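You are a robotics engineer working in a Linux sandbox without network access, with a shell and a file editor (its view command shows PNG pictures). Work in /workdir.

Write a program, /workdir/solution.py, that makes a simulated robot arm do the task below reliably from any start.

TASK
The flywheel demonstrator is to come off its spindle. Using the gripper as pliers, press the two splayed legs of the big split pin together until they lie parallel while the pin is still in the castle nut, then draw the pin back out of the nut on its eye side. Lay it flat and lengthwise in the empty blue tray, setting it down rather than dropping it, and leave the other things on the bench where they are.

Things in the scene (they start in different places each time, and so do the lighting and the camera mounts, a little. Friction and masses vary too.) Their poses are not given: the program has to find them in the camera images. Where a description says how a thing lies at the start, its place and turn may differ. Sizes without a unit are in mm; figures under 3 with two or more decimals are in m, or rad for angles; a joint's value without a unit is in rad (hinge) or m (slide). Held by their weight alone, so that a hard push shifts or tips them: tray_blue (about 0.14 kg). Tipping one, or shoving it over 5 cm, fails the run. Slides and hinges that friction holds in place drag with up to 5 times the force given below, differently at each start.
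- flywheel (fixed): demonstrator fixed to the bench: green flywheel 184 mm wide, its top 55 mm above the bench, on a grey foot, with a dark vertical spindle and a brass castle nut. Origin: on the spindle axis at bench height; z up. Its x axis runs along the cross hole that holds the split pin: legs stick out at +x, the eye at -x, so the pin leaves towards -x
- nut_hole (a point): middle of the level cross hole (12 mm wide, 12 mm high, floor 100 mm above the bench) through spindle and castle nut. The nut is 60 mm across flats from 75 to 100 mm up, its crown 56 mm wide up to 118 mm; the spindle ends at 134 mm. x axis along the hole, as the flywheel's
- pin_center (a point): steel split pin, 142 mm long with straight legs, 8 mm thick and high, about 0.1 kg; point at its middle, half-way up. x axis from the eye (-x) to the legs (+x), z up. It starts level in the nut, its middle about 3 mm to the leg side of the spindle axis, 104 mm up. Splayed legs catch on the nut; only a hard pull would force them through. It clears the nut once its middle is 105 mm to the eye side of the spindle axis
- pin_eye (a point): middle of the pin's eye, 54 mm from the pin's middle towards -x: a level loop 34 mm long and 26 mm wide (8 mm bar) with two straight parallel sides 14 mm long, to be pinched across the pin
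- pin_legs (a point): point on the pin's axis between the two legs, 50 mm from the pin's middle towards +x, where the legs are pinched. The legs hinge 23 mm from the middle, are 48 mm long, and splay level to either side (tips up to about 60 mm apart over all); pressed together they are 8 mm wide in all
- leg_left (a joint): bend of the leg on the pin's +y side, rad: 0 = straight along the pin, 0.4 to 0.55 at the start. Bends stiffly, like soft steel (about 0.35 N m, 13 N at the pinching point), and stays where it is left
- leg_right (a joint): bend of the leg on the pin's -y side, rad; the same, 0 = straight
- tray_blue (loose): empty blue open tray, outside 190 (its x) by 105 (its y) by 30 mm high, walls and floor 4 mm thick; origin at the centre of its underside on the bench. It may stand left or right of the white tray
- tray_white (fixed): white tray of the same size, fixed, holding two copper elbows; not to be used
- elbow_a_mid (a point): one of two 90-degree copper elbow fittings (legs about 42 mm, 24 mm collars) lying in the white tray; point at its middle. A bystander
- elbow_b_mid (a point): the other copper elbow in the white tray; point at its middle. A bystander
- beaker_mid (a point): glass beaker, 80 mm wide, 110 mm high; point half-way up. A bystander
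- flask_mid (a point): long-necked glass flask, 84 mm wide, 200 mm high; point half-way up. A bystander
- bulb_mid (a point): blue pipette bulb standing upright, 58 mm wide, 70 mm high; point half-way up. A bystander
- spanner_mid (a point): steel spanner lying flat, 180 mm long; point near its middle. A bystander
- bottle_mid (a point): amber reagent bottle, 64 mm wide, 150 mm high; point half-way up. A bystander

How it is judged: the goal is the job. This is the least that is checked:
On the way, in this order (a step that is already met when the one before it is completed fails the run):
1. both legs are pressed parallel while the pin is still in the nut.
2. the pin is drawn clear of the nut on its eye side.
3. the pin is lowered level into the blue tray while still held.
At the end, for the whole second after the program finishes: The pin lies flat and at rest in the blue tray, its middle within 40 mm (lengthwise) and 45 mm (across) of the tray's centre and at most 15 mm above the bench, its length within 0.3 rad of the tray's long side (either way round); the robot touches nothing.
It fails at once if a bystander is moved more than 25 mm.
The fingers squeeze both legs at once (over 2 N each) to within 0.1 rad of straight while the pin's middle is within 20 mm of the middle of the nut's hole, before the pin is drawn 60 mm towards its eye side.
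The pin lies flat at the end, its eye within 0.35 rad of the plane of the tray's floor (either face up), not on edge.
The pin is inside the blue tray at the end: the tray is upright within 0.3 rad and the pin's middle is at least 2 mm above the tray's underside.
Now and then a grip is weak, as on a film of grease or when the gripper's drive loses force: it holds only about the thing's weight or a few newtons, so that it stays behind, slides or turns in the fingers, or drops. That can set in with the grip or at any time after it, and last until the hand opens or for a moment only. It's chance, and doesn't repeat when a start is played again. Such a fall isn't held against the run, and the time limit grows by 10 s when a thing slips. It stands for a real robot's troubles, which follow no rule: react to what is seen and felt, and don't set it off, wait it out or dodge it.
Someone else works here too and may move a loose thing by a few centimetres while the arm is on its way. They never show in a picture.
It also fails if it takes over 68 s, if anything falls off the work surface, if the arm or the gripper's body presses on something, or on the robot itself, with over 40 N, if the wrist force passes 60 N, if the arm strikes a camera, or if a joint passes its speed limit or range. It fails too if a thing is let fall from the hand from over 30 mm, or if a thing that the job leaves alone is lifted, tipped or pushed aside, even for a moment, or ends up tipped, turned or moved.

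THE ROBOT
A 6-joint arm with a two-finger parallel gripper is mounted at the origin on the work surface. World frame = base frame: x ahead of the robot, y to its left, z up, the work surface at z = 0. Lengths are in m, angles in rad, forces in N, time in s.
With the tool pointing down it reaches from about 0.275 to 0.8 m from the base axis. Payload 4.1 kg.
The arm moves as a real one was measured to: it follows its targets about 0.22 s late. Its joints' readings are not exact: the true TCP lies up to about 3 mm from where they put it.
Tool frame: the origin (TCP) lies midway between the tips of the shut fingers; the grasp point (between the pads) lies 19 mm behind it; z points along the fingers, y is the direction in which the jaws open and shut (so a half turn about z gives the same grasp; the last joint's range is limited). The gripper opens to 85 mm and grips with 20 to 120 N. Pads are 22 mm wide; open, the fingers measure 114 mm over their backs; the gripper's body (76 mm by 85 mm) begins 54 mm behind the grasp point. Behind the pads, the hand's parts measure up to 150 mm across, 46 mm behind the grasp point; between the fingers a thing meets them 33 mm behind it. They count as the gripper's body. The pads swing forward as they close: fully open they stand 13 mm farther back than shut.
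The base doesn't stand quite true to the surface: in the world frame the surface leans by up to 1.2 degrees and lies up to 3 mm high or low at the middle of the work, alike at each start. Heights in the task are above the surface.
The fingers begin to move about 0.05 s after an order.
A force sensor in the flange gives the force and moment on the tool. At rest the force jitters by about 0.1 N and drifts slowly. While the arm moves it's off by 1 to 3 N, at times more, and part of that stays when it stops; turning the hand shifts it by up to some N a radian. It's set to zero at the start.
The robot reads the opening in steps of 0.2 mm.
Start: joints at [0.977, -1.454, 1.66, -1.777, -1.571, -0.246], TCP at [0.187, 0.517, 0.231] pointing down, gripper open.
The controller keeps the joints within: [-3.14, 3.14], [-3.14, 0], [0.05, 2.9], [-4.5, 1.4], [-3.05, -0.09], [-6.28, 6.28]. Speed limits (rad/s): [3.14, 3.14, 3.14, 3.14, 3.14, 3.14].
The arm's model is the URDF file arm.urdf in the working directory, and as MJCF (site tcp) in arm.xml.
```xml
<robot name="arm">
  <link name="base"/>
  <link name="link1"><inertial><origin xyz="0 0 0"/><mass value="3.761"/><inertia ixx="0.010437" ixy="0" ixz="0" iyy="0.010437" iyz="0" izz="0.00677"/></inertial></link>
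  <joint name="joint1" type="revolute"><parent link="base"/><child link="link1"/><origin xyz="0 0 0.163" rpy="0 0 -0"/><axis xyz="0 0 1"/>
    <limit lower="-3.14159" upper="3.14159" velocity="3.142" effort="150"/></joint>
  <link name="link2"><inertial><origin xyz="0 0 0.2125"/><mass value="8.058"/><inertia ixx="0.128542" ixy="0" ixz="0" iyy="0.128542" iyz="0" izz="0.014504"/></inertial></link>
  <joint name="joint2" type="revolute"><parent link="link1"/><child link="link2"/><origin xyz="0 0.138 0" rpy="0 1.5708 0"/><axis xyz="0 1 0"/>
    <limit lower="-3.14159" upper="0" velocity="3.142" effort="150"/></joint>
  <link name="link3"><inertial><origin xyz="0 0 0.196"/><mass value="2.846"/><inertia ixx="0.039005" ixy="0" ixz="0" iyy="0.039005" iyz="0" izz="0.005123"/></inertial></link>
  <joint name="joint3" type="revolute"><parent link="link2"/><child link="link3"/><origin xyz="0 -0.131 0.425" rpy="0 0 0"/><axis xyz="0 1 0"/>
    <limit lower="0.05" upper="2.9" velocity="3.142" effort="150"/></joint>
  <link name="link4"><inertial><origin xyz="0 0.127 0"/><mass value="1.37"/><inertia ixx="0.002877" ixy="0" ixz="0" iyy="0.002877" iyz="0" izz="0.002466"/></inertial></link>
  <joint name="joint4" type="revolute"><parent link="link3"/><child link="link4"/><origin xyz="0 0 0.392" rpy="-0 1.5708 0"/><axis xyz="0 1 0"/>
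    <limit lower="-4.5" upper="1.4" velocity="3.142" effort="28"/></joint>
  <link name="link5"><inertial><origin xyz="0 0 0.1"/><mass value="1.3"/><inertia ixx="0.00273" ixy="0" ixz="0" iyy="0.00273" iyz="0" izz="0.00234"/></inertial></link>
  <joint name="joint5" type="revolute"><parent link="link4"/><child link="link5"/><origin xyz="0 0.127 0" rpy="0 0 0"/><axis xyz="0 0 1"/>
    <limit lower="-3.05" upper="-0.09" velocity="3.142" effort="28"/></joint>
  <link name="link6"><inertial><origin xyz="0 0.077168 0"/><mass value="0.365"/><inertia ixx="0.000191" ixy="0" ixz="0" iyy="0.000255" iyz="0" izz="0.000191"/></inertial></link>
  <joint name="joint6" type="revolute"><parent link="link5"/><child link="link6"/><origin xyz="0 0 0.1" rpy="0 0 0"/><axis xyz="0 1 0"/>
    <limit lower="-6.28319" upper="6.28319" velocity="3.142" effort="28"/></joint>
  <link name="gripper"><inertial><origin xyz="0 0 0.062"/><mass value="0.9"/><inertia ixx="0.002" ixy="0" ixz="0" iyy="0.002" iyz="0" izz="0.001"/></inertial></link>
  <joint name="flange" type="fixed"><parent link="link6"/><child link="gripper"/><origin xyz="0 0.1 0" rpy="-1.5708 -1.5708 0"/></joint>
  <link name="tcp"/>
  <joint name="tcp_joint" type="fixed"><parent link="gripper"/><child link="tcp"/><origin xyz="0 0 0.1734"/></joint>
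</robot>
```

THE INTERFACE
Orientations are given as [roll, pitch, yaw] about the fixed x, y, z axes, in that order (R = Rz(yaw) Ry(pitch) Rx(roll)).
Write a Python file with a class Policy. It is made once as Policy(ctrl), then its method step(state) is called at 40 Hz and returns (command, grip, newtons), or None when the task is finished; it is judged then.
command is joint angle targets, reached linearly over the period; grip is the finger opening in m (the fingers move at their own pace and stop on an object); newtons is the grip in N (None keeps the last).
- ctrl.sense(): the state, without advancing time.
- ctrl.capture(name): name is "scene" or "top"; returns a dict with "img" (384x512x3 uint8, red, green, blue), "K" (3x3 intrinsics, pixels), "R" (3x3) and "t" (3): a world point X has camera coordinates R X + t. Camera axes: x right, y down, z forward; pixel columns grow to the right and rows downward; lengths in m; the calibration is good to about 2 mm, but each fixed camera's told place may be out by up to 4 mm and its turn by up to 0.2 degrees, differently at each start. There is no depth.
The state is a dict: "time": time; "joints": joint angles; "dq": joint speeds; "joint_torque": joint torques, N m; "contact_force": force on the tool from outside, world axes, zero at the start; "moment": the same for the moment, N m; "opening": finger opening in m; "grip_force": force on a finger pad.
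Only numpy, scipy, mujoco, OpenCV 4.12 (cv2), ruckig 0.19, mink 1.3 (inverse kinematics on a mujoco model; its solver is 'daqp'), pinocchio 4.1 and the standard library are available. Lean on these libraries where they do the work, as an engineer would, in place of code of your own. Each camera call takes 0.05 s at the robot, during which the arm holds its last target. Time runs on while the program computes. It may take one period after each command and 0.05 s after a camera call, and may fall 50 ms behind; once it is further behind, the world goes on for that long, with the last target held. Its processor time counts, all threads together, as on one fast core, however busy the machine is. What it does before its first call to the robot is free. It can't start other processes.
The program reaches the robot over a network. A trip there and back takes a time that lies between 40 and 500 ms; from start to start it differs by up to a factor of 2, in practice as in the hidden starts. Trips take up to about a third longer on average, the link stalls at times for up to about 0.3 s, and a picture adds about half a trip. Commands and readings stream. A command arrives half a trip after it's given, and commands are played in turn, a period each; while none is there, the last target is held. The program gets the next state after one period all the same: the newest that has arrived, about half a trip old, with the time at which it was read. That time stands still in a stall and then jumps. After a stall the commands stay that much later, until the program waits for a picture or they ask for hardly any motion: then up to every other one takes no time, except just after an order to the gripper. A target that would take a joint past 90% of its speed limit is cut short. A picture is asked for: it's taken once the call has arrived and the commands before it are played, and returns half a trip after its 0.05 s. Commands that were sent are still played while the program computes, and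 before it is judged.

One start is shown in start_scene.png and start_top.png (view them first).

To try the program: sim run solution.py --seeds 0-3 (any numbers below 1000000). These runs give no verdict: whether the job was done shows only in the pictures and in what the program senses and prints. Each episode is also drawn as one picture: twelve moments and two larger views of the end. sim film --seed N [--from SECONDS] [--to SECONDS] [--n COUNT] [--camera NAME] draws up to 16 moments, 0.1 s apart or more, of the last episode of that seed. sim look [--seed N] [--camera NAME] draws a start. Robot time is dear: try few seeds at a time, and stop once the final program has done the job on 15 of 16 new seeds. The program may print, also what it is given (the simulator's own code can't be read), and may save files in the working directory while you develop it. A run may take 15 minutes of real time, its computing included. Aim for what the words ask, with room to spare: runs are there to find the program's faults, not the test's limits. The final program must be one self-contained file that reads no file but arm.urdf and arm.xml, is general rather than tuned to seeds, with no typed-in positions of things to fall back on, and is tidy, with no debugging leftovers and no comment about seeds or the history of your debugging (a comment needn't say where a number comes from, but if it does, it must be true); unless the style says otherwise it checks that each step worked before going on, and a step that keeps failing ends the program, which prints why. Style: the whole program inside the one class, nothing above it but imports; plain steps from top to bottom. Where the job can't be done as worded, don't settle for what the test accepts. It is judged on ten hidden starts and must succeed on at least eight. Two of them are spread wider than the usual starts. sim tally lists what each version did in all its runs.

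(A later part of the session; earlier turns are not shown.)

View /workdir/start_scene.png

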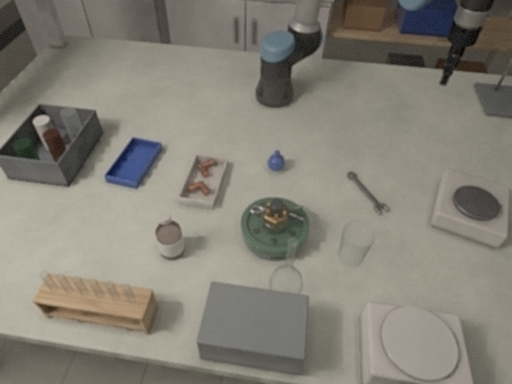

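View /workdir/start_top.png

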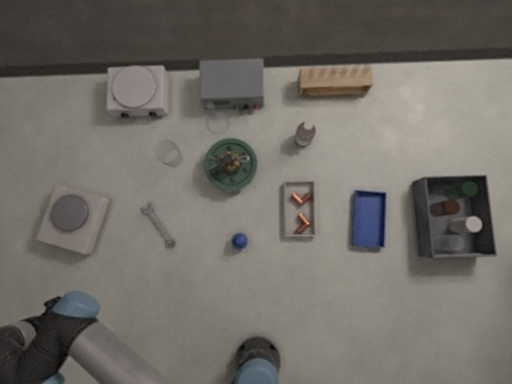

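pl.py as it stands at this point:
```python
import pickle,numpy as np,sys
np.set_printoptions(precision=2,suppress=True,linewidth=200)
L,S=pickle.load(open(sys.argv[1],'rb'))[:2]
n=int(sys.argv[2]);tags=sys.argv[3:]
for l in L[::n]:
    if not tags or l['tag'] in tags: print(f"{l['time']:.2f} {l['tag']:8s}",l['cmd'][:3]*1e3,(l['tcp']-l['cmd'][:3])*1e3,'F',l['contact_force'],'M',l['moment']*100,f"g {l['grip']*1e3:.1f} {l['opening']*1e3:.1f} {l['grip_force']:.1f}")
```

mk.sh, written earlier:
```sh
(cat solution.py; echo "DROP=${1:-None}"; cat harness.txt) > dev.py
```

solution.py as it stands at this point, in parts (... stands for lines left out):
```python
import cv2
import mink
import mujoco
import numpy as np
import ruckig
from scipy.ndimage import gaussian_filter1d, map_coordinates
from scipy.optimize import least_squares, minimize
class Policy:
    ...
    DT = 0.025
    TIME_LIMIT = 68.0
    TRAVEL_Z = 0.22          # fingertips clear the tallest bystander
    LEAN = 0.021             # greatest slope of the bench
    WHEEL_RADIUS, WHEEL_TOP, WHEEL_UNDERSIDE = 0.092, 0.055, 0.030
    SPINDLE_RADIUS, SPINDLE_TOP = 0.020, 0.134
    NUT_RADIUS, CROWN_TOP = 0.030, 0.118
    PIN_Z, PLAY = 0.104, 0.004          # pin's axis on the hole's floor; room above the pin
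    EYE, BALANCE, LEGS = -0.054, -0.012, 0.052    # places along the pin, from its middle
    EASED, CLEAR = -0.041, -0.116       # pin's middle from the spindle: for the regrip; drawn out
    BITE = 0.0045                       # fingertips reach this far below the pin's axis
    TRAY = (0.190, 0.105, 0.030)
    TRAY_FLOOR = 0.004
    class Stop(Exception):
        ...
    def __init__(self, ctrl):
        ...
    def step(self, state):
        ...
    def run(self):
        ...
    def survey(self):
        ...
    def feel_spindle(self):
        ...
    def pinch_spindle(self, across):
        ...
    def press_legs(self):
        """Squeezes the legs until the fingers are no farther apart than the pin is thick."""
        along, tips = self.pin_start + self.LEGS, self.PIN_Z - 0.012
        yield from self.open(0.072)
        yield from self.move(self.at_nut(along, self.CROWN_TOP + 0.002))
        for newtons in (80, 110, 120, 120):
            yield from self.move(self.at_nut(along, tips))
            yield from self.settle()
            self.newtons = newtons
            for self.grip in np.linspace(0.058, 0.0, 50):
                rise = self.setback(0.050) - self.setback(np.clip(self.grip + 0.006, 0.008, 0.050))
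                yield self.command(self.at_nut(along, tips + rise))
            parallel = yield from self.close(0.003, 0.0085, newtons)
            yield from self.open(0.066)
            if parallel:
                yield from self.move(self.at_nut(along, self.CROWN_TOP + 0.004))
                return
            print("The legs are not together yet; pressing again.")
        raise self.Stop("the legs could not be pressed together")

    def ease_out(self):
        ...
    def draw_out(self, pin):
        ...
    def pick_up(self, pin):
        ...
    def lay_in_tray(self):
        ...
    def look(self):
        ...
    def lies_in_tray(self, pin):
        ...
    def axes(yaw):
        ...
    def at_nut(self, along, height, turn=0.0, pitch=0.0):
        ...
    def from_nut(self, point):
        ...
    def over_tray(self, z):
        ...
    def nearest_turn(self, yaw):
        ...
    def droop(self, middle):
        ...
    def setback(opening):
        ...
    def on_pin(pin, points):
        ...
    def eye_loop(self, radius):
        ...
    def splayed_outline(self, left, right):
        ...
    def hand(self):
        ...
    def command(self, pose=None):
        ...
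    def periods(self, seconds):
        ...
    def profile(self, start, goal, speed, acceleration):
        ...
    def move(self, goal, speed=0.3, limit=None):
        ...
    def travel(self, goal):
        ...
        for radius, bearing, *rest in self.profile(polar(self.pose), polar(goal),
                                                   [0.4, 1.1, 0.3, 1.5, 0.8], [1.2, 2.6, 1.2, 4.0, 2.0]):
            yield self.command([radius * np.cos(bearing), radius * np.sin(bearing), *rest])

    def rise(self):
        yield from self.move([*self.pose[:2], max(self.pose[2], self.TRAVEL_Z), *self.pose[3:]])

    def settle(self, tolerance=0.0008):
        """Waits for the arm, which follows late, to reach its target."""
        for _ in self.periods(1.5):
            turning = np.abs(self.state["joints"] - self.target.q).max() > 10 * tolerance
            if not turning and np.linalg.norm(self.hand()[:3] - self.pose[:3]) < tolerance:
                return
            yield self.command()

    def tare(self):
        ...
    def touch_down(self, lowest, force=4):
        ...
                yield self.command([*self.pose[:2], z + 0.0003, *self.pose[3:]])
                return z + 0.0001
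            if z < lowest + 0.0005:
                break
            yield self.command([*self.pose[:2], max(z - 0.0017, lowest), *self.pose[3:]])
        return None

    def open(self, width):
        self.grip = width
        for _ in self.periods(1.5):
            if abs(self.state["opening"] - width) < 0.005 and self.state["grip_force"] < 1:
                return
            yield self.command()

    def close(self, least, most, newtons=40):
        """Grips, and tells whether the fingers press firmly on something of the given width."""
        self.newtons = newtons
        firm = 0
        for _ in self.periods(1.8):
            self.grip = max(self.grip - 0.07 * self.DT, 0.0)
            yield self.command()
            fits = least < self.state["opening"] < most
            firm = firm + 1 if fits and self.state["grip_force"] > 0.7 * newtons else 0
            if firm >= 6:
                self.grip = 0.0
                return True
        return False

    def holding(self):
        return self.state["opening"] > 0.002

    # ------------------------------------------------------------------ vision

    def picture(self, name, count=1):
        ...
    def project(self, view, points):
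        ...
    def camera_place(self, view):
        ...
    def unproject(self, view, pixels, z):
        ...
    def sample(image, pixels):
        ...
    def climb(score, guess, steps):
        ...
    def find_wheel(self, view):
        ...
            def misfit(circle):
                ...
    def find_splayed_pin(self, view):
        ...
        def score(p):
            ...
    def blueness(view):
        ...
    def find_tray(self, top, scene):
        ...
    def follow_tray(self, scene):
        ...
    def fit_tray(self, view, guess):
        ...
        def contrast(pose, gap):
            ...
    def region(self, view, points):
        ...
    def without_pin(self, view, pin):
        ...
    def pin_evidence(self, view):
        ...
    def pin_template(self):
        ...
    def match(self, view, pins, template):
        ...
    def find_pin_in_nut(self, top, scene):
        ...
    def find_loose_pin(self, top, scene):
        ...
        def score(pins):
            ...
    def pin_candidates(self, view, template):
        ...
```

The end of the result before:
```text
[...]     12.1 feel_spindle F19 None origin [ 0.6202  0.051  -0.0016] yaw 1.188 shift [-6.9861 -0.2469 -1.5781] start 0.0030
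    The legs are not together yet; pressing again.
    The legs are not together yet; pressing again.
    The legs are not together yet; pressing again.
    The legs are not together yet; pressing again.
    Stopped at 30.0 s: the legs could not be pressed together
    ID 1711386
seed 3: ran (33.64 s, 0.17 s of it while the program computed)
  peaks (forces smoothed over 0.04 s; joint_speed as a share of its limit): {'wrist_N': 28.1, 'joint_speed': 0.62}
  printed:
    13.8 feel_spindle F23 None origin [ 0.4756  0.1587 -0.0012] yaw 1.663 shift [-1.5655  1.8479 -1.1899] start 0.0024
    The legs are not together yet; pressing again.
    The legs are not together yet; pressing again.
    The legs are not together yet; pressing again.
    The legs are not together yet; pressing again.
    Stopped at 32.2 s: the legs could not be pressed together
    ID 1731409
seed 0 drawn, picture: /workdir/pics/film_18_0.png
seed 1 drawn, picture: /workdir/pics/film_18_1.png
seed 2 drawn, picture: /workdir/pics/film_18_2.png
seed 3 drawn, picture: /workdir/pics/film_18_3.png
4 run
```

```bash
cd /workdir; python3 pl.py data/r1731409.pkl 6 press_legs | head -45;  python3 pl.py data/r1731409.pkl 6 feel_spindle
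```

```text
13.85 press_legs [476.98 158.87 118.81] [-0.47 -0.03  0.02] F [-12.45  -2.    10.89] M [-47.68 336.58   2.31] g 72.0 41.4 5.9
14.00 press_legs [476.98 158.87 118.81] [-0.8  -0.05  0.09] F [-20.88  -2.7   18.72] M [-82.86 572.62   3.18] g 72.0 40.3 10.1
14.14 press_legs [476.98 158.87 118.81] [-0.02  0.03  0.14] F [-0.76  0.23 -0.54] M [1.38 1.02 0.74] g 72.0 52.8 0.0
14.30 press_legs [476.88 159.71 118.81] [ 0.1  -0.84  0.01] F [-0.66  0.16 -0.5 ] M [0.83 0.28 0.39] g 72.0 71.9 0.0
14.44 press_legs [474.68 178.3  118.81] [  2.31 -19.43   0.  ] F [-0.59  0.55 -0.59] M [0.71 0.7  1.17] g 72.0 71.9 0.0
14.60 press_legs [471.37 206.21 118.81] [  5.56 -46.88  -0.01] F [-1.06 -0.32 -0.65] M [-5.4   1.32  1.49] g 72.0 71.9 0.0
14.75 press_legs [470.58 212.87 118.81] [  5.43 -44.82   0.  ] F [-0.71  0.22 -0.47] M [-10.75   0.54   0.51] g 72.0 71.9 0.0
14.90 press_legs [470.58 212.87 112.42] [  3.17 -24.     6.41] F [-1.49 -0.38 -0.87] M [4.81 1.56 0.65] g 72.0 71.9 0.0
15.04 press_legs [470.58 212.87  94.35] [ 1.23 -8.62 24.5 ] F [-1.38 -0.17 -0.5 ] M [8.67 2.28 0.17] g 72.0 71.9 0.0
15.19 press_legs [470.58 212.87  90.81] [ 0.48 -2.4  25.72] F [-0.06  0.36  0.65] M [3.   0.68 0.77] g 72.0 71.9 0.0
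15.34 press_legs [470.58 212.87  90.81] [ 0.26 -0.62 14.63] F [-0.56  0.46 -0.4 ] M [1.68 0.21 1.14] g 72.0 71.9 0.0
15.50 press_legs [470.58 212.87  90.81] [ 0.04 -0.16  4.56] F [-0.08  0.61 -0.54] M [1.12 0.88 0.28] g 72.0 71.9 0.0
15.65 press_legs [470.58 212.87  90.81] [-0.02 -0.05  1.24] F [0.05 0.54 0.1 ] M [1.91 0.88 1.2 ] g 72.0 71.9 0.0
15.80 press_legs [470.58 212.87  90.81] [-0.   -0.01  0.33] F [-0.11  0.06 -0.08] M [0.48 0.06 0.28] g 53.3 71.9 0.0
15.95 press_legs [470.58 212.87  90.81] [0.  0.  0.1] F [-0.18  0.15 -0.03] M [1.32 0.45 0.32] g 46.2 68.5 0.0
16.10 press_legs [470.58 212.87  91.67] [-0.    0.   -0.84] F [ 0.16  0.24 -0.16] M [ 1.03 -0.54 -0.46] g 39.1 50.5 0.0
16.24 press_legs [470.58 212.87  92.69] [ 0.06  0.05 -1.8 ] F [0.03 0.56 0.93] M [10.71  1.79  0.84] g 32.0 44.5 22.6
16.40 press_legs [470.58 212.87  93.47] [ 0.05  0.06 -2.19] F [-0.81  0.42  1.55] M [16.74  2.2  -0.13] g 24.9 36.8 22.7
16.55 press_legs [470.58 212.87  94.02] [ 0.07  0.06 -1.88] F [-0.65  0.67  1.18] M [16.21  5.11  0.81] g 17.8 29.7 22.7
16.70 press_legs [470.58 212.87  94.34] [ 0.06  0.06 -1.35] F [-1.1   0.66  1.26] M [15.93  6.25  0.15] g 10.7 22.6 23.1
16.85 press_legs [470.58 212.87  94.43] [ 0.02  0.06 -0.78] F [-1.12  0.45  0.52] M [ 9.15  9.6  -2.15] g 3.6 15.5 23.6
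17.00 press_legs [470.58 212.87  94.43] [ 0.01  0.02 -0.35] F [-0.8   0.43 -0.71] M [ 3.51 -1.46  1.59] g 0.0 8.4 25.2
17.14 press_legs [470.58 212.87  94.43] [-0.04  0.01 -0.18] F [-0.83  0.67 -1.54] M [4.5  0.85 1.98] g 0.0 2.8 72.2
17.30 press_legs [470.58 212.87  94.43] [-0.05  0.01 -0.09] F [-0.64  0.33 -1.07] M [6.63 0.74 1.34] g 0.0 2.3 79.1
17.45 press_legs [470.58 212.87  94.43] [-0.05  0.   -0.07] F [-0.6   0.34 -1.35] M [5.69 1.69 1.14] g 0.0 2.3 79.1
17.59 press_legs [470.58 212.87  94.43] [-0.05  0.   -0.07] F [-0.51  0.47 -1.35] M [6.39 1.72 0.95] g 0.0 2.3 79.1
17.75 press_legs [470.58 212.87  94.43] [-0.05  0.01 -0.06] F [-0.67  0.3  -1.32] M [6.63 1.84 0.57] g 0.0 2.3 79.1
17.90 press_legs [470.58 212.87  94.43] [-0.05  0.   -0.07] F [-0.76  0.14 -1.21] M [6.29 1.78 0.97] g 0.0 2.3 79.1
18.05 press_legs [470.58 212.87  94.43] [-0.05  0.   -0.07] F [-0.78  0.44 -1.37] M [6.46 1.59 1.14] g 0.0 2.3 79.1
18.20 press_legs [470.58 212.87  94.43] [-0.05  0.01 -0.06] F [-0.73  0.6  -1.  ] M [6.51 1.62 1.12] g 0.0 2.3 79.1
18.35 press_legs [470.58 212.87  94.43] [-0.05  0.   -0.06] F [-0.78  0.63 -1.  ] M [6.33 1.1  0.3 ] g 0.0 2.3 79.1
18.50 press_legs [470.58 212.87  94.43] [-0.05  0.   -0.06] F [-0.83  0.56 -1.28] M [6.03 1.94 1.45] g 0.0 2.3 79.1
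18.65 press_legs [470.58 212.87  94.43] [-0.04  0.01 -0.06] F [-0.5   0.34 -1.27] M [6.36 1.95 0.78] g 0.0 2.3 79.1
18.79 press_legs [470.58 212.87  94.43] [-0.05  0.   -0.06] F [-0.59  0.71 -1.39] M [6.59 1.7  0.96] g 66.0 2.3 79.1
18.95 press_legs [470.58 212.87  94.43] [-0.05  0.   -0.06] F [-0.97  0.44 -1.4 ] M [6.17 0.7  0.75] g 66.0 2.3 79.1
19.09 press_legs [470.58 212.87  94.43] [-0.01 -0.   -0.02] F [-0.64  0.38 -0.32] M [1.03 2.08 0.63] g 66.0 19.3 0.0
19.24 press_legs [470.58 212.87  94.43] [-0.  0. -0.] F [-0.63  0.46 -0.19] M [0.71 0.99 0.49] g 66.0 41.7 0.0
19.40 press_legs [470.58 212.87  94.18] [-0.   -0.01  0.24] F [-0.58  0.2  -0.49] M [ 0.6   0.83 -0.09] g 66.0 64.8 0.0
19.55 press_legs [470.58 212.87  90.81] [-0.    0.    3.61] F [-0.51  0.33 -0.55] M [-0.13  1.05  0.45] g 66.0 66.0 0.0
19.70 press_legs [470.58 212.87  90.81] [0.02 0.01 3.46] F [-0.18  0.54 -0.03] M [ 1.47 -0.02  1.13] g 66.0 66.0 0.0
19.84 press_legs [470.58 212.87  90.81] [ 0.   -0.    1.76] F [-0.14  0.4  -0.22] M [1.01 1.66 0.15] g 66.0 66.0 0.0
19.99 press_legs [470.58 212.87  90.81] [-0.01 -0.01  0.53] F [-0.45  0.81 -0.01] M [0.97 0.95 0.79] g 55.6 66.0 0.0
20.15 press_legs [470.58 212.87  90.81] [ 0.   -0.    0.14] F [-0.93  0.28 -0.26] M [ 1.54  1.59 -0.1 ] g 48.5 66.0 0.0
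20.30 press_legs [470.58 212.87  91.27] [-0.01  0.   -0.44] F [-0.71  0.61 -0.02] M [ 1.37 -0.1   0.69] g 41.4 53.0 0.0
20.45 press_legs [470.58 212.87  92.38] [-0.   -0.   -1.56] F [-1.03  0.06 -0.25] M [1.49 0.4  1.11] g 34.3 45.9 0.0
0.00 feel_spindle [187.46 517.05 231.3 ] [-0.03  0.01  0.  ] F [0. 0. 0.] M [-0.59  0.09  0.45] g 0.0 85.5 0.0
1.10 feel_spindle [196.44 512.68 231.08] [-9.    4.37  0.22] F [0.05 0.02 0.41] M [1.19 0.07 0.37] g 0.0 85.5 0.0
1.25 feel_spindle [231.74 493.47 230.17] [-44.19  23.53   1.13] F [-0.2   0.19  0.  ] M [1.34 2.58 0.39] g 0.0 74.4 0.0
1.40 feel_spindle [290.55 453.12 228.53] [-98.63  61.78   2.69] F [-0.73  0.09 -0.65] M [ 5.9  11.87  0.87] g 0.0 52.8 0.0
1.55 feel_spindle [354.71 393.33 226.48] [-142.64  111.23    4.22] F [-1.08 -0.76 -0.63] M [11.56 18.6   0.97] g 0.0 29.5 0.0
1.69 feel_spindle [407.7  324.31 224.42] [-155.52  156.41    5.23] F [1.1  2.08 1.33] M [15.08 13.59  0.52] g 0.0 7.1 0.0
1.85 feel_spindle [447.09 250.46 222.41] [-133.33  183.31    5.44] F [-0.27 -1.89  0.11] M [10.98 -2.18 -0.27] g 0.0 0.0 0.0
1.99 feel_spindle [468.06 192.57 220.91] [-99.28 184.72   5.08] F [ 0.73  1.07 -0.22] M [ 7.26 -7.51 -0.71] g 0.0 0.0 0.0
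2.15 feel_spindle [475.98 162.21 220.13] [-55.95 142.04   3.73] F [-0.03 -0.79  0.72] M [ -3.22 -12.74  -0.83] g 0.0 0.0 0.0
2.29 feel_spindle [477.17 156.89 220.  ] [-26.2   84.52   2.16] F [ 2.89 -2.27  0.06] M [-15.98 -12.62  -1.89] g 0.0 0.0 0.0
2.45 feel_spindle [477.17 156.89 213.28] [-8.49 33.71  7.55] F [ 0.32 -3.56  0.18] M [-21.03  -7.53  -1.12] g 0.0 0.0 0.0
2.60 feel_spindle [477.17 156.89 181.  ] [-2.34 10.46 39.24] F [ 0.69 -2.21 -1.25] M [-12.14  -2.43  -0.81] g 0.0 0.0 0.0
2.75 feel_spindle [477.17 156.89 149.74] [-0.47  2.89 67.4 ] F [ 0.51 -1.9   0.5 ] M [-4.68 -0.47 -1.29] g 0.0 0.0 0.0
2.90 feel_spindle [477.17 156.89 144.  ] [ 0.42  0.8  55.18] F [-0.17 -1.72 -0.52] M [-2.62 -0.13 -1.1 ] g 0.0 0.0 0.0
3.05 feel_spindle [477.17 156.89 144.  ] [ 0.57  0.23 26.59] F [-0.09 -2.49 -0.89] M [-1.89 -0.87 -1.57] g 0.0 0.0 0.0
3.20 feel_spindle [477.17 156.89 144.  ] [0.16 0.05 8.44] F [ 0.44 -1.81 -0.97] M [-1.55 -0.5  -1.34] g 0.0 0.0 0.0
3.35 feel_spindle [477.17 156.89 144.  ] [0.05 0.01 2.37] F [ 0.1  -1.93 -0.68] M [-0.3  -0.23 -1.68] g 0.0 0.0 0.0
3.50 feel_spindle [477.17 156.89 144.  ] [0.   0.   0.62] F [ 0.23 -2.   -0.41] M [-1.24 -0.92 -0.91] g 0.0 0.0 0.0
3.64 feel_spindle [477.17 156.89 142.48] [ 0.01 -0.    1.7 ] F [ 0.38 -1.93 -0.26] M [-1.71  1.   -1.61] g 0.0 0.0 0.0
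3.80 feel_spindle [477.17 156.89 142.35] [0.  0.  1.7] F [ 0.25 -1.9  -0.27] M [-2.15  0.03 -0.49] g 0.0 0.0 0.0
3.95 feel_spindle [477.17 156.89 141.65] [0.01 0.   1.7 ] F [ 0.54 -1.72 -0.38] M [-0.8   0.09 -0.67] g 0.0 0.0 0.0
4.09 feel_spindle [477.17 156.89 141.  ] [-0.  -0.   1.7] F [ 0.2  -1.42  0.08] M [-1.77 -0.55 -1.96] g 0.0 0.0 0.0
4.25 feel_spindle [477.17 156.89 140.44] [ 0.  -0.   1.7] F [ 0.14 -1.36 -0.17] M [-1.56  0.17 -1.55] g 0.0 0.0 0.0
4.40 feel_spindle [477.17 156.89 139.74] [-0.01 -0.    1.7 ] F [ 0.15 -1.85  0.17] M [-2.11 -1.19 -1.96] g 0.0 0.0 0.0
4.54 feel_spindle [477.17 156.89 139.2 ] [-0.  -0.   1.7] F [-0.29 -1.55  0.  ] M [-2.23  0.24 -1.21] g 0.0 0.0 0.0
4.70 feel_spindle [477.17 156.89 138.53] [ 0.01 -0.01  1.7 ] F [-0.03 -1.43  0.45] M [-0.94 -0.35 -1.51] g 0.0 0.0 0.0
4.85 feel_spindle [477.17 156.89 137.92] [-0.  -0.   1.7] F [-0.19 -1.32 -0.24] M [-1.08 -0.21 -1.22] g 0.0 0.0 0.0
5.00 feel_spindle [477.17 156.89 137.3 ] [ 0.  -0.   1.7] F [-0.23 -1.63 -0.59] M [-1.42  0.16 -1.13] g 0.0 0.0 0.0
5.15 feel_spindle [477.17 156.89 136.66] [-0.    0.01  1.7 ] F [ 0.34 -1.7  -0.45] M [-2.02 -0.16 -1.5 ] g 0.0 0.0 0.0
5.30 feel_spindle [477.17 156.89 136.05] [0.  0.  1.7] F [ 0.19 -1.58 -0.56] M [-1.07  0.6  -1.3 ] g 0.0 0.0 0.0
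5.45 feel_spindle [477.17 156.89 135.43] [ 0.   -0.01  1.7 ] F [ 0.6  -1.62 -0.04] M [-2.07  0.08 -1.3 ] g 0.0 0.0 0.0
5.59 feel_spindle [477.17 156.89 134.84] [0.  0.  1.7] F [ 0.54 -1.69 -0.33] M [-1.26 -0.49 -1.11] g 0.0 0.0 0.0
5.75 feel_spindle [477.17 156.89 134.18] [0.  0.  1.7] F [ 0.84 -1.57 -0.01] M [-1.33 -0.77 -1.39] g 0.0 0.0 0.0
5.90 feel_spindle [477.17 156.89 133.56] [0.  0.  1.7] F [ 0.26 -1.53 -0.24] M [-1.54  0.44 -0.84] g 0.0 0.0 0.0
6.05 feel_spindle [477.17 156.89 132.94] [0.01 0.   1.7 ] F [ 0.45 -1.72 -0.05] M [-0.69 -0.28 -0.86] g 0.0 0.0 0.0
6.20 feel_spindle [477.17 156.89 132.32] [0.  0.  1.7] F [ 0.57 -1.71  0.09] M [-1.56  0.62 -0.4 ] g 0.0 0.0 0.0
6.35 feel_spindle [477.17 156.89 131.69] [ 0.  -0.   1.7] F [ 0.49 -1.19 -0.39] M [-1.17 -0.22 -1.95] g 0.0 0.0 0.0
6.50 feel_spindle [477.17 156.89 131.07] [0.  0.  1.7] F [ 0.19 -1.3   1.18] M [ 1.92  5.03 -1.23] g 0.0 0.0 0.7
6.65 feel_spindle [477.17 156.89 135.49] [ 0.06  0.03 -2.9 ] F [-6.67 -2.32 13.59] M [-19.6  192.2    0.02] g 0.0 0.0 6.7
6.80 feel_spindle [477.17 156.89 136.81] [ 0.06  0.03 -4.21] F [-7.12 -2.96 13.2 ] M [-26.52 200.51  -1.02] g 64.0 0.0 6.5
6.95 feel_spindle [477.17 156.89 136.81] [-0.03  0.   -3.22] F [ 0.07 -1.4  -0.55] M [-1.41  0.36 -2.11] g 64.0 0.0 0.0
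7.10 feel_spindle [477.17 156.89 136.81] [ 0.03  0.01 -1.11] F [ 0.29 -1.84 -0.23] M [-1.87  0.84 -1.87] g 64.0 14.5 0.0
7.25 feel_spindle [477.17 156.89 136.81] [ 0.01  0.01 -0.32] F [ 0.77 -2.05 -0.58] M [-1.66 -0.64 -1.55] g 64.0 37.0 0.0
7.32 feel_spindle [477.17 156.89 136.81] [ 0.02  0.   -0.17] F [ 0.21 -1.88 -0.66] M [-1.67  0.39 -1.83] g 64.0 47.0 0.0
7.55 feel_spindle [477.17 156.89 130.89] [0.   0.   5.91] F [ 0.38 -1.94 -0.85] M [-2.59  0.64 -0.7 ] g 64.0 64.0 0.0
7.70 feel_spindle [477.17 156.89 119.32] [ 0.    0.   17.47] F [ 0.21 -2.14 -0.55] M [-2.02  0.18 -1.73] g 64.0 64.0 0.0
7.85 feel_spindle [477.17 156.89 118.81] [ 0.13  0.01 15.55] F [ 0.19 -2.52  0.31] M [-2.48 -0.05 -1.14] g 64.0 64.0 0.0
8.00 feel_spindle [477.17 156.89 118.81] [0.04 0.   7.23] F [-0.19 -1.73 -0.47] M [-1.21 -0.15 -1.51] g 64.0 64.0 0.0
8.15 feel_spindle [477.17 156.89 118.81] [-0.03 -0.01  2.17] F [ 0.29 -2.   -0.57] M [-1.94  0.99 -1.72] g 64.0 64.0 0.0
8.29 feel_spindle [477.17 156.89 118.81] [-0.02 -0.    0.64] F [ 0.31 -1.78 -0.4 ] M [-2.34  0.56 -1.54] g 64.0 64.0 0.0
8.45 feel_spindle [477.17 156.89 118.81] [-0.01 -0.    0.15] F [ 0.29 -1.97 -0.5 ] M [-1.85  0.16 -2.69] g 60.5 64.0 0.0
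8.59 feel_spindle [477.17 156.89 118.81] [ 0.   -0.    0.04] F [ 0.39 -1.95 -0.65] M [-1.89  0.91 -1.57] g 60.5 64.0 0.0
8.74 feel_spindle [477.17 156.89 118.81] [-0.    0.    0.01] F [ 0.46 -1.73 -0.52] M [-2.   -0.58 -1.49] g 57.1 60.6 0.0
8.89 feel_spindle [477.17 156.89 118.81] [0. 0. 0.] F [ 0.46 -1.69 -0.73] M [-2.09 -0.16 -1.08] g 53.8 57.3 0.0
9.05 feel_spindle [477.17 156.89 118.81] [-0.  0. -0.] F [ 0.1  -1.62 -0.7 ] M [-2.03  0.21 -0.78] g 53.6 57.1 0.0
9.20 feel_spindle [477.17 156.89 118.81] [-0.  0. -0.] F [ 0.34 -2.03 -0.92] M [-1.26  0.38 -1.44] g 50.1 53.6 0.0
9.35 feel_spindle [477.17 156.89 118.81] [-0. -0. -0.] F [ 0.08 -1.76 -0.43] M [-1.52 -0.72 -1.35] g 49.1 52.6 0.0
9.50 feel_spindle [477.17 156.89 118.81] [0. 0. 0.] F [ 0.3  -1.98 -0.41] M [-1.98 -0.73 -1.1 ] g 46.7 50.2 0.0
9.65 feel_spindle [477.17 156.89 118.81] [-0. -0. -0.] F [ 0.34 -2.04 -0.8 ] M [-1.12  0.79 -1.08] g 43.4 46.9 0.0
9.80 feel_spindle [477.17 156.89 118.81] [-0. -0. -0.] F [ 0.32 -2.   -0.5 ] M [-1.08  0.07 -0.66] g 42.9 46.4 0.0
9.95 feel_spindle [477.17 156.89 118.81] [0.   0.28 0.1 ] F [-0.64  0.66  1.73] M [75.59 25.37  0.09] g 39.7 43.2 1.4
10.10 feel_spindle [477.17 156.89 118.81] [-0.01  0.79  0.23] F [-2.69 10.5   6.77] M [338.71  94.59   2.77] g 62.0 41.2 6.2
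10.25 feel_spindle [477.17 156.89 118.81] [-0.05  1.41  0.4 ] F [-3.26 12.    6.83] M [391.24  93.08   2.29] g 62.0 39.8 7.2
10.40 feel_spindle [477.17 156.89 118.81] [-0.02  0.08  0.03] F [ 0.05 -1.82 -0.63] M [-0.96  0.72 -1.15] g 62.0 57.9 0.0
10.54 feel_spindle [477.16 156.94 118.81] [-0.   -0.03  0.  ] F [ 0.06 -1.57 -0.11] M [-1.9  -0.06 -2.03] g 62.0 62.0 0.0
10.69 feel_spindle [477.15 157.11 118.81] [ 0.02 -0.21  0.  ] F [ 0.04 -1.77 -0.36] M [-1.2   0.43 -1.81] g 62.0 62.0 0.0
10.85 feel_spindle [477.12 157.43 118.81] [ 0.04 -0.5  -0.  ] F [ 0.59 -1.42 -0.59] M [-1.01  0.82 -2.27] g 62.0 62.0 0.0
11.00 feel_spindle [477.08 157.8  118.81] [ 0.07 -0.78 -0.  ] F [ 1.24 -1.95 -0.54] M [-2.33  0.42 -2.41] g 62.0 62.0 0.0
11.15 feel_spindle [477.05 158.18 118.81] [ 0.09 -0.95  0.  ] F [ 0.69 -1.96 -0.84] M [-2.44  0.27 -1.73] g 62.0 62.0 0.0
11.30 feel_spindle [477.01 158.54 118.81] [ 0.09 -0.98 -0.  ] F [ 0.17 -1.48 -1.53] M [-1.98 -0.05 -0.8 ] g 62.0 62.0 0.0
11.44 feel_spindle [476.99 158.77 118.81] [ 0.08 -0.87 -0.01] F [-0.49 -0.05 -0.45] M [0.64 0.94 0.21] g 62.0 62.0 0.0
11.59 feel_spindle [476.98 158.86 118.81] [ 0.05 -0.6  -0.  ] F [-0.22 -0.32 -0.62] M [-0.3   0.77 -1.  ] g 62.0 62.0 0.0
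11.75 feel_spindle [476.98 158.87 118.81] [ 0.03 -0.28  0.01] F [ 0.2  -0.07 -1.17] M [0.07 0.6  0.31] g 62.0 62.0 0.0
11.90 feel_spindle [476.98 158.87 118.81] [ 0.01 -0.1  -0.  ] F [-0.02  0.1  -0.29] M [0.62 0.26 0.55] g 62.0 62.0 0.0
12.05 feel_spindle [476.98 158.87 118.81] [-0.   -0.03 -0.  ] F [-0.85 -0.2  -0.7 ] M [-0.26  1.7   1.43] g 62.0 62.0 0.0
12.20 feel_spindle [476.98 158.87 118.81] [ 0.   -0.01  0.  ] F [-1.    0.01 -0.58] M [0.07 1.76 0.44] g 62.0 62.0 0.0
12.35 feel_spindle [476.98 158.87 118.81] [-0.   -0.   -0.01] F [-0.42  0.16 -0.48] M [ 1.02  0.74 -0.24] g 58.5 62.0 0.0
12.49 feel_spindle [476.98 158.87 118.81] [0. 0. 0.] F [-0.36  0.05 -0.49] M [0.57 0.78 0.34] g 58.5 62.0 0.0
12.65 feel_spindle [476.98 158.87 118.81] [ 0. -0. -0.] F [-0.69  0.05 -0.63] M [0.69 0.72 0.48] g 55.1 58.6 0.0
12.79 feel_spindle [476.98 158.87 118.81] [0. 0. 0.] F [-0.59  0.02 -0.29] M [ 0.16  0.68 -0.07] g 53.1 56.6 0.0
12.95 feel_spindle [476.98 158.87 118.81] [0. 0. 0.] F [-0.56  0.14 -0.85] M [-0.11  1.25  0.53] g 51.6 55.1 0.0
13.10 feel_spindle [476.98 158.87 118.81] [-0. -0.  0.] F [-0.81  0.07 -0.42] M [ 1.33  0.8  -0.34] g 48.1 51.6 0.0
13.24 feel_spindle [476.98 158.87 118.81] [-0. -0. -0.] F [-0.81  0.2  -0.6 ] M [0.51 0.48 0.04] g 47.8 51.3 0.0
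13.40 feel_spindle [476.98 158.87 118.81] [0. 0. 0.] F [-0.6   0.11 -0.35] M [0.65 0.75 0.69] g 44.7 48.2 0.0
13.54 feel_spindle [476.98 158.87 118.81] [0. 0. 0.] F [-0.8   0.22 -0.7 ] M [0.45 1.68 0.03] g 42.7 46.2 0.0
13.70 feel_spindle [476.98 158.87 118.81] [-0.    0.01 -0.  ] F [-0.56  0.2  -0.53] M [0.96 1.1  0.42] g 41.0 44.5 0.0
```

```bash
cd /workdir; python3 - <<'E'
s=open('solution.py').read()
a=s.index("        for newtons in (80"); b=s.index("            yield from self.open(0.066)")
s=s[:a]+'''        self.newtons = 100
        for _ in range(3):
            yield from self.move(self.at_nut(along, tips))
            yield from self.settle()
            for self.grip in np.linspace(0.058, 0.005, 45):
                swing = self.setback(0.050) - self.setback(min(self.grip + 0.003, 0.050))
                yield self.command(self.at_nut(along, tips + swing))
            parallel = yield from self.until(
                lambda: self.state["opening"] < 0.0075 and self.state["grip_force"] > 10, 1.5, steady=0.2)
'''+s[b:]
a=s.index("    def settle("); b=s.index("    def tare")
s=s[:a]+'''    def until(self, condition, timeout, steady=0.0):
        """Holds still until a condition has lasted a while; returns False if it never does."""
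        since = None
        for _ in self.periods(timeout):
            if not condition():
                since = None
            elif since is None:
                since = self.state["time"]
            if since is not None and self.state["time"] >= since + steady:
                return True
            yield self.command()
        return False

    def settle(self, tolerance=0.0008):
        """Waits for the arm, which follows late, to reach its target."""
        yield from self.until(lambda: np.linalg.norm(self.hand()[:3] - self.pose[:3]) < tolerance
                              and np.abs(self.state["joints"] - self.target.q).max() < 10 * tolerance, 1.5)

'''+s[b:]
a=s.index("    def open("); b=s.index("    def holding")
s=s[:a]+'''    def open(self, width):
        self.grip = width
        yield from self.until(lambda: self.state["opening"] > width - 0.005 and self.state["grip_force"] < 1, 1.5)

    def close(self, least, most):
        """Grips, and tells whether the fingers press firmly on something of the given width."""
        self.newtons = 40
        for self.grip in np.append(np.arange(self.grip, least, -0.07 * self.DT), 0.0):
            yield self.command()
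        return (yield from self.until(
            lambda: least < self.state["opening"] < most and self.state["grip_force"] > 25, 1.3, steady=0.15))

'''+s[b:]
open('solution.py','w').write(s)
E
sh mk.sh; sim run dev.py --seeds 0-3
```

```text
seed 0: ran (47.13 s, 1.41 s of it while the program computed)
  peaks (forces smoothed over 0.04 s; joint_speed as a share of its limit): {'wrist_N': 21.61, 'joint_speed': 0.62}
  printed:
    13.5 feel_spindle F22 None origin [ 0.4639  0.0356 -0.0025] yaw 1.126 shift [-4.6529 -0.4806 -2.4997] start 0.0038
    18.0 press_legs F22 None 
    innut [(0.739281177520752, array([-0.046,  0.001,  0.   ])), (0.702429473400116, array([-0.048,  0.009,  0.   ]))]
    24.7 look F4 [ 0.4441 -0.0059  0.1002  1.1256  0.08  ] nut True [-46.     0.   102.72] tray [ 0.587  -0.3817  3.0289] sshift [ 3.4286 -2.1207 -2.4997] intray [ 184.226  -357.3191]
    31.6 draw_out F4 True 
    41.8 lay_in_tray F15 True tray [ 0.5948 -0.3822  3.0026] zmin -0.0022
    innut [(0.32342055439949036, array([-0.079,  0.012,  0.   ])), (0.698100209236145, array([-0.006,  0.005,  0.   ]))]
    44.0 look F12 [ 0.5945 -0.377   0.0115 -0.1407  0.0495] nut False [-316.1233 -295.5677   13.9714] tray [ 0.5874 -0.3748  3.0246] sshift [ 3.4286 -2.1207 -2.4997] intray [-7.2866  1.3631]
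    The pin lies in the blue tray.
    ID 1697946
seed 1: ran (65.62 s, 0.72 s of it while the program computed)
  peaks (forces smoothed over 0.04 s; joint_speed as a share of its limit): {'wrist_N': 25.38, 'joint_speed': 0.81}
  printed:
    12.4 feel_spindle F22 None origin [ 0.4851  0.2358 -0.0003] yaw 1.980 shift [ 0.6482 -7.5363 -0.2612] start 0.0016
    16.8 press_legs F27 None 
    innut [(0.8390598297119141, array([-0.045,  0.001,  0.   ])), (0.6856549382209778, array([-0.052,  0.003,  0.   ]))]
    23.1 look F7 [0.503  0.1945 0.1025 1.9797 0.08  ] nut True [-45.    0.  102.8] tray [ 0.6394 -0.1623  0.0596] sshift [-0.3002 -0.3182 -0.2612] intray [-114.9684  364.3077]
    29.3 draw_out F6 True 
    39.3 lay_in_tray F18 True tray [ 0.6345 -0.1576  0.1221] zmin 0.0005
    innut [(0.6593466401100159, array([-0.005,  0.008,  0.   ])), (0.7277686595916748, array([0.006, 0.004, 0.   ]))]
    41.2 look F12 [0.4871 0.2312 0.1037 1.9797 0.    ] nut True [ -5.  -0. 104.] tray [ 0.6389 -0.1546  0.0792] sshift [  0.4037 -12.0017  -0.2612] intray [-120.8594  396.6005]
    The pin is not laid yet; taking it again.
    46.6 draw_out F5 False 
    innut [(0.6686842441558838, array([-0.004,  0.007,  0.   ])), (0.6877854466438293, array([0.001, 0.007, 0.   ]))]
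    48.7 look F7 [0.4867 0.2321 0.1037 1.9797 0.    ] nut True [ -4.  -0. 104.] tray [ 0.6388 -0.1549  0.0724] sshift [  2.392  -16.5894  -0.2612] intray [-123.7138  397.0503]
    The pin is not laid yet; taking it again.
    54.1 draw_out F6 False 
    innut [(0.6927839517593384, array([-0.004,  0.007,  0.   ])), (0.6926400661468506, array([-0.003,  0.006,  0.   ]))]
    56.2 look F5 [0.4867 0.2321 0.1037 1.9797 0.    ] nut True [ -4.  -0. 104.] tray [ 0.6395 -0.1545  0.0774] sshift [  1.8721 -17.9046  -0.2612] intray [-122.506   397.3401]
    The pin is not laid yet; taking it again.
    61.5 draw_out F5 False 
    innut [(0.6823078393936157, array([-0.004,  0.008,  0.   ])), (0.6934346556663513, array([-0.004,  0.007,  0.   ]))]
    63.6 look F5 [0.4867 0.2321 0.1037 1.9797 0.    ] nut True [ -4.  -0. 104.] tray [ 0.6404 -0.1547  0.0807] sshift [  0.9545 -18.3022  -0.2612] intray [-122.0677  397.9656]
    The pin is not laid yet; taking it again.
    Stopped at 63.6 s: the pin could not be laid in the tray
    ID 1737199
seed 2: ran (43.17 s, 0.9 s of it while the program computed)
  peaks (forces smoothed over 0.04 s; joint_speed as a share of its limit): {'wrist_N': 20.48, 'joint_speed': 0.62}; upsets: ['tray_blue was moved 19 mm at 32.1 s']
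  printed:
    11.9 feel_spindle F19 None origin [ 0.6203  0.051  -0.0016] yaw 1.188 shift [-6.9043 -0.2764 -1.5842] start 0.0030
    16.2 press_legs F29 None 
    innut [(0.7265650629997253, array([-0.044,  0.   ,  0.   ])), (0.7319658994674683, array([-0.044,  0.005,  0.   ]))]
    22.8 look F5 [0.6038 0.0101 0.1013 1.1884 0.08  ] nut True [-44.     0.   102.88] tray [ 0.5435 -0.2395  0.0446] sshift [-2.2655 -2.1423 -1.5842] intray [ 71.4393 246.6937]
    29.5 draw_out F4 True 
    38.8 lay_in_tray F17 True tray [ 0.5632 -0.2505  0.0483] zmin -0.0009
    innut [(0.4406982660293579, array([-0.089, -0.002,  0.   ])), (0.7017946839332581, array([-0.003, -0.001,  0.   ]))]
    40.8 look F4 [ 0.5605 -0.2458  0.0042  0.0302  0.001 ] nut False [-297.6761  -55.2792    5.7816] tray [ 0.5584 -0.2429  0.0346] sshift [-2.2655 -2.1423 -1.5842] intray [ 2.0101 -3.0145]
    The pin lies in the blue tray.
    ID 1711386
seed 3: ran (68.54 s, 0.52 s of it while the program computed)
  peaks (forces smoothed over 0.04 s; joint_speed as a share of its limit): {'wrist_N': 20.59, 'joint_speed': 0.79}; upsets: ['tray_blue was moved 25 mm at 20.9 s']
  printed:
    13.6 feel_spindle F22 None origin [ 0.4756  0.1587 -0.0012] yaw 1.663 shift [-1.5977  1.8001 -1.1857] start 0.0024
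    18.1 press_legs F22 None 
    innut [(0.8348928093910217, array([-0.047, -0.002,  0.   ])), (0.7882062196731567, array([-0.045, -0.001,  0.   ]))]
    24.7 look F3 [0.4799 0.1119 0.1015 1.6632 0.08  ] nut True [-47.    -0.   102.64] tray [ 0.5206 -0.1613  0.0151] sshift [-0.4174 -0.0991 -1.1857] intray [-36.5715 273.7609]
    31.2 draw_out F4 True 
    41.1 lay_in_tray F16 True tray [ 0.5181 -0.1649  0.0096] zmin -0.0002
    innut [(0.5738016366958618, array([-0.002, -0.005,  0.   ])), (0.3672369420528412, array([-0.073, -0.012,  0.   ]))]
    43.1 look F6 [0.4758 0.1567 0.1028 1.6632 0.    ] nut True [ -2.  -0. 104.] tray [ 0.5191 -0.1529  0.0379] sshift [-0.4174 -0.0991 -1.1857] intray [-31.6138 310.9863]
    The pin is not laid yet; taking it again.
    48.7 draw_out F4 False 
    innut [(0.6033129692077637, array([-0.001, -0.007,  0.   ])), (0.3679255247116089, array([-0.074, -0.012,  0.   ]))]
    50.9 look F3 [0.4757 0.1577 0.1028 1.6632 0.    ] nut True [ -1.  -0. 104.] tray [ 0.5198 -0.1532  0.0403] sshift [-0.4174 -0.0991 -1.1857] intray [-31.5361 312.4407]
    The pin is not laid yet; taking it again.
    56.4 draw_out F5 False 
    innut [(0.5569086074829102, array([-0.002, -0.005,  0.   ])), (0.3697863519191742, array([-0.071, -0.012,  0.   ]))]
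    58.6 look F4 [0.4758 0.1567 0.1028 1.6632 0.    ] nut True [ -2.  -0. 104.] tray [ 0.5177 -0.1531  0.0345] sshift [-0.4174 -0.0991 -1.1857] intray [-31.2036 311.0547]
    The pin is not laid yet; taking it again.
    64.2 draw_out F5 False 
    innut [(0.5917127132415771, array([-0.002, -0.005,  0.   ])), (0.3667827844619751, array([-0.07 , -0.012,  0.   ]))]
    66.5 look F4 [0.4758 0.1567 0.1028 1.6632 0.    ] nut True [ -2.  -0. 104.] tray [ 0.5197 -0.1525  0.0362] sshift [-0.4174 -0.0991 -1.1857] intray [-32.7185 310.636 ]
    The pin is not laid yet; taking it again.
    Stopped at 66.5 s: the pin could not be laid in the tray
    ID 1731409
seed 0 drawn, picture: /workdir/pics/film_22_0.png
seed 1 drawn, picture: /workdir/pics/film_22_1.png
seed 2 drawn, picture: /workdir/pics/film_22_2.png
seed 3 drawn, picture: /workdir/pics/film_22_3.png
4 run
```

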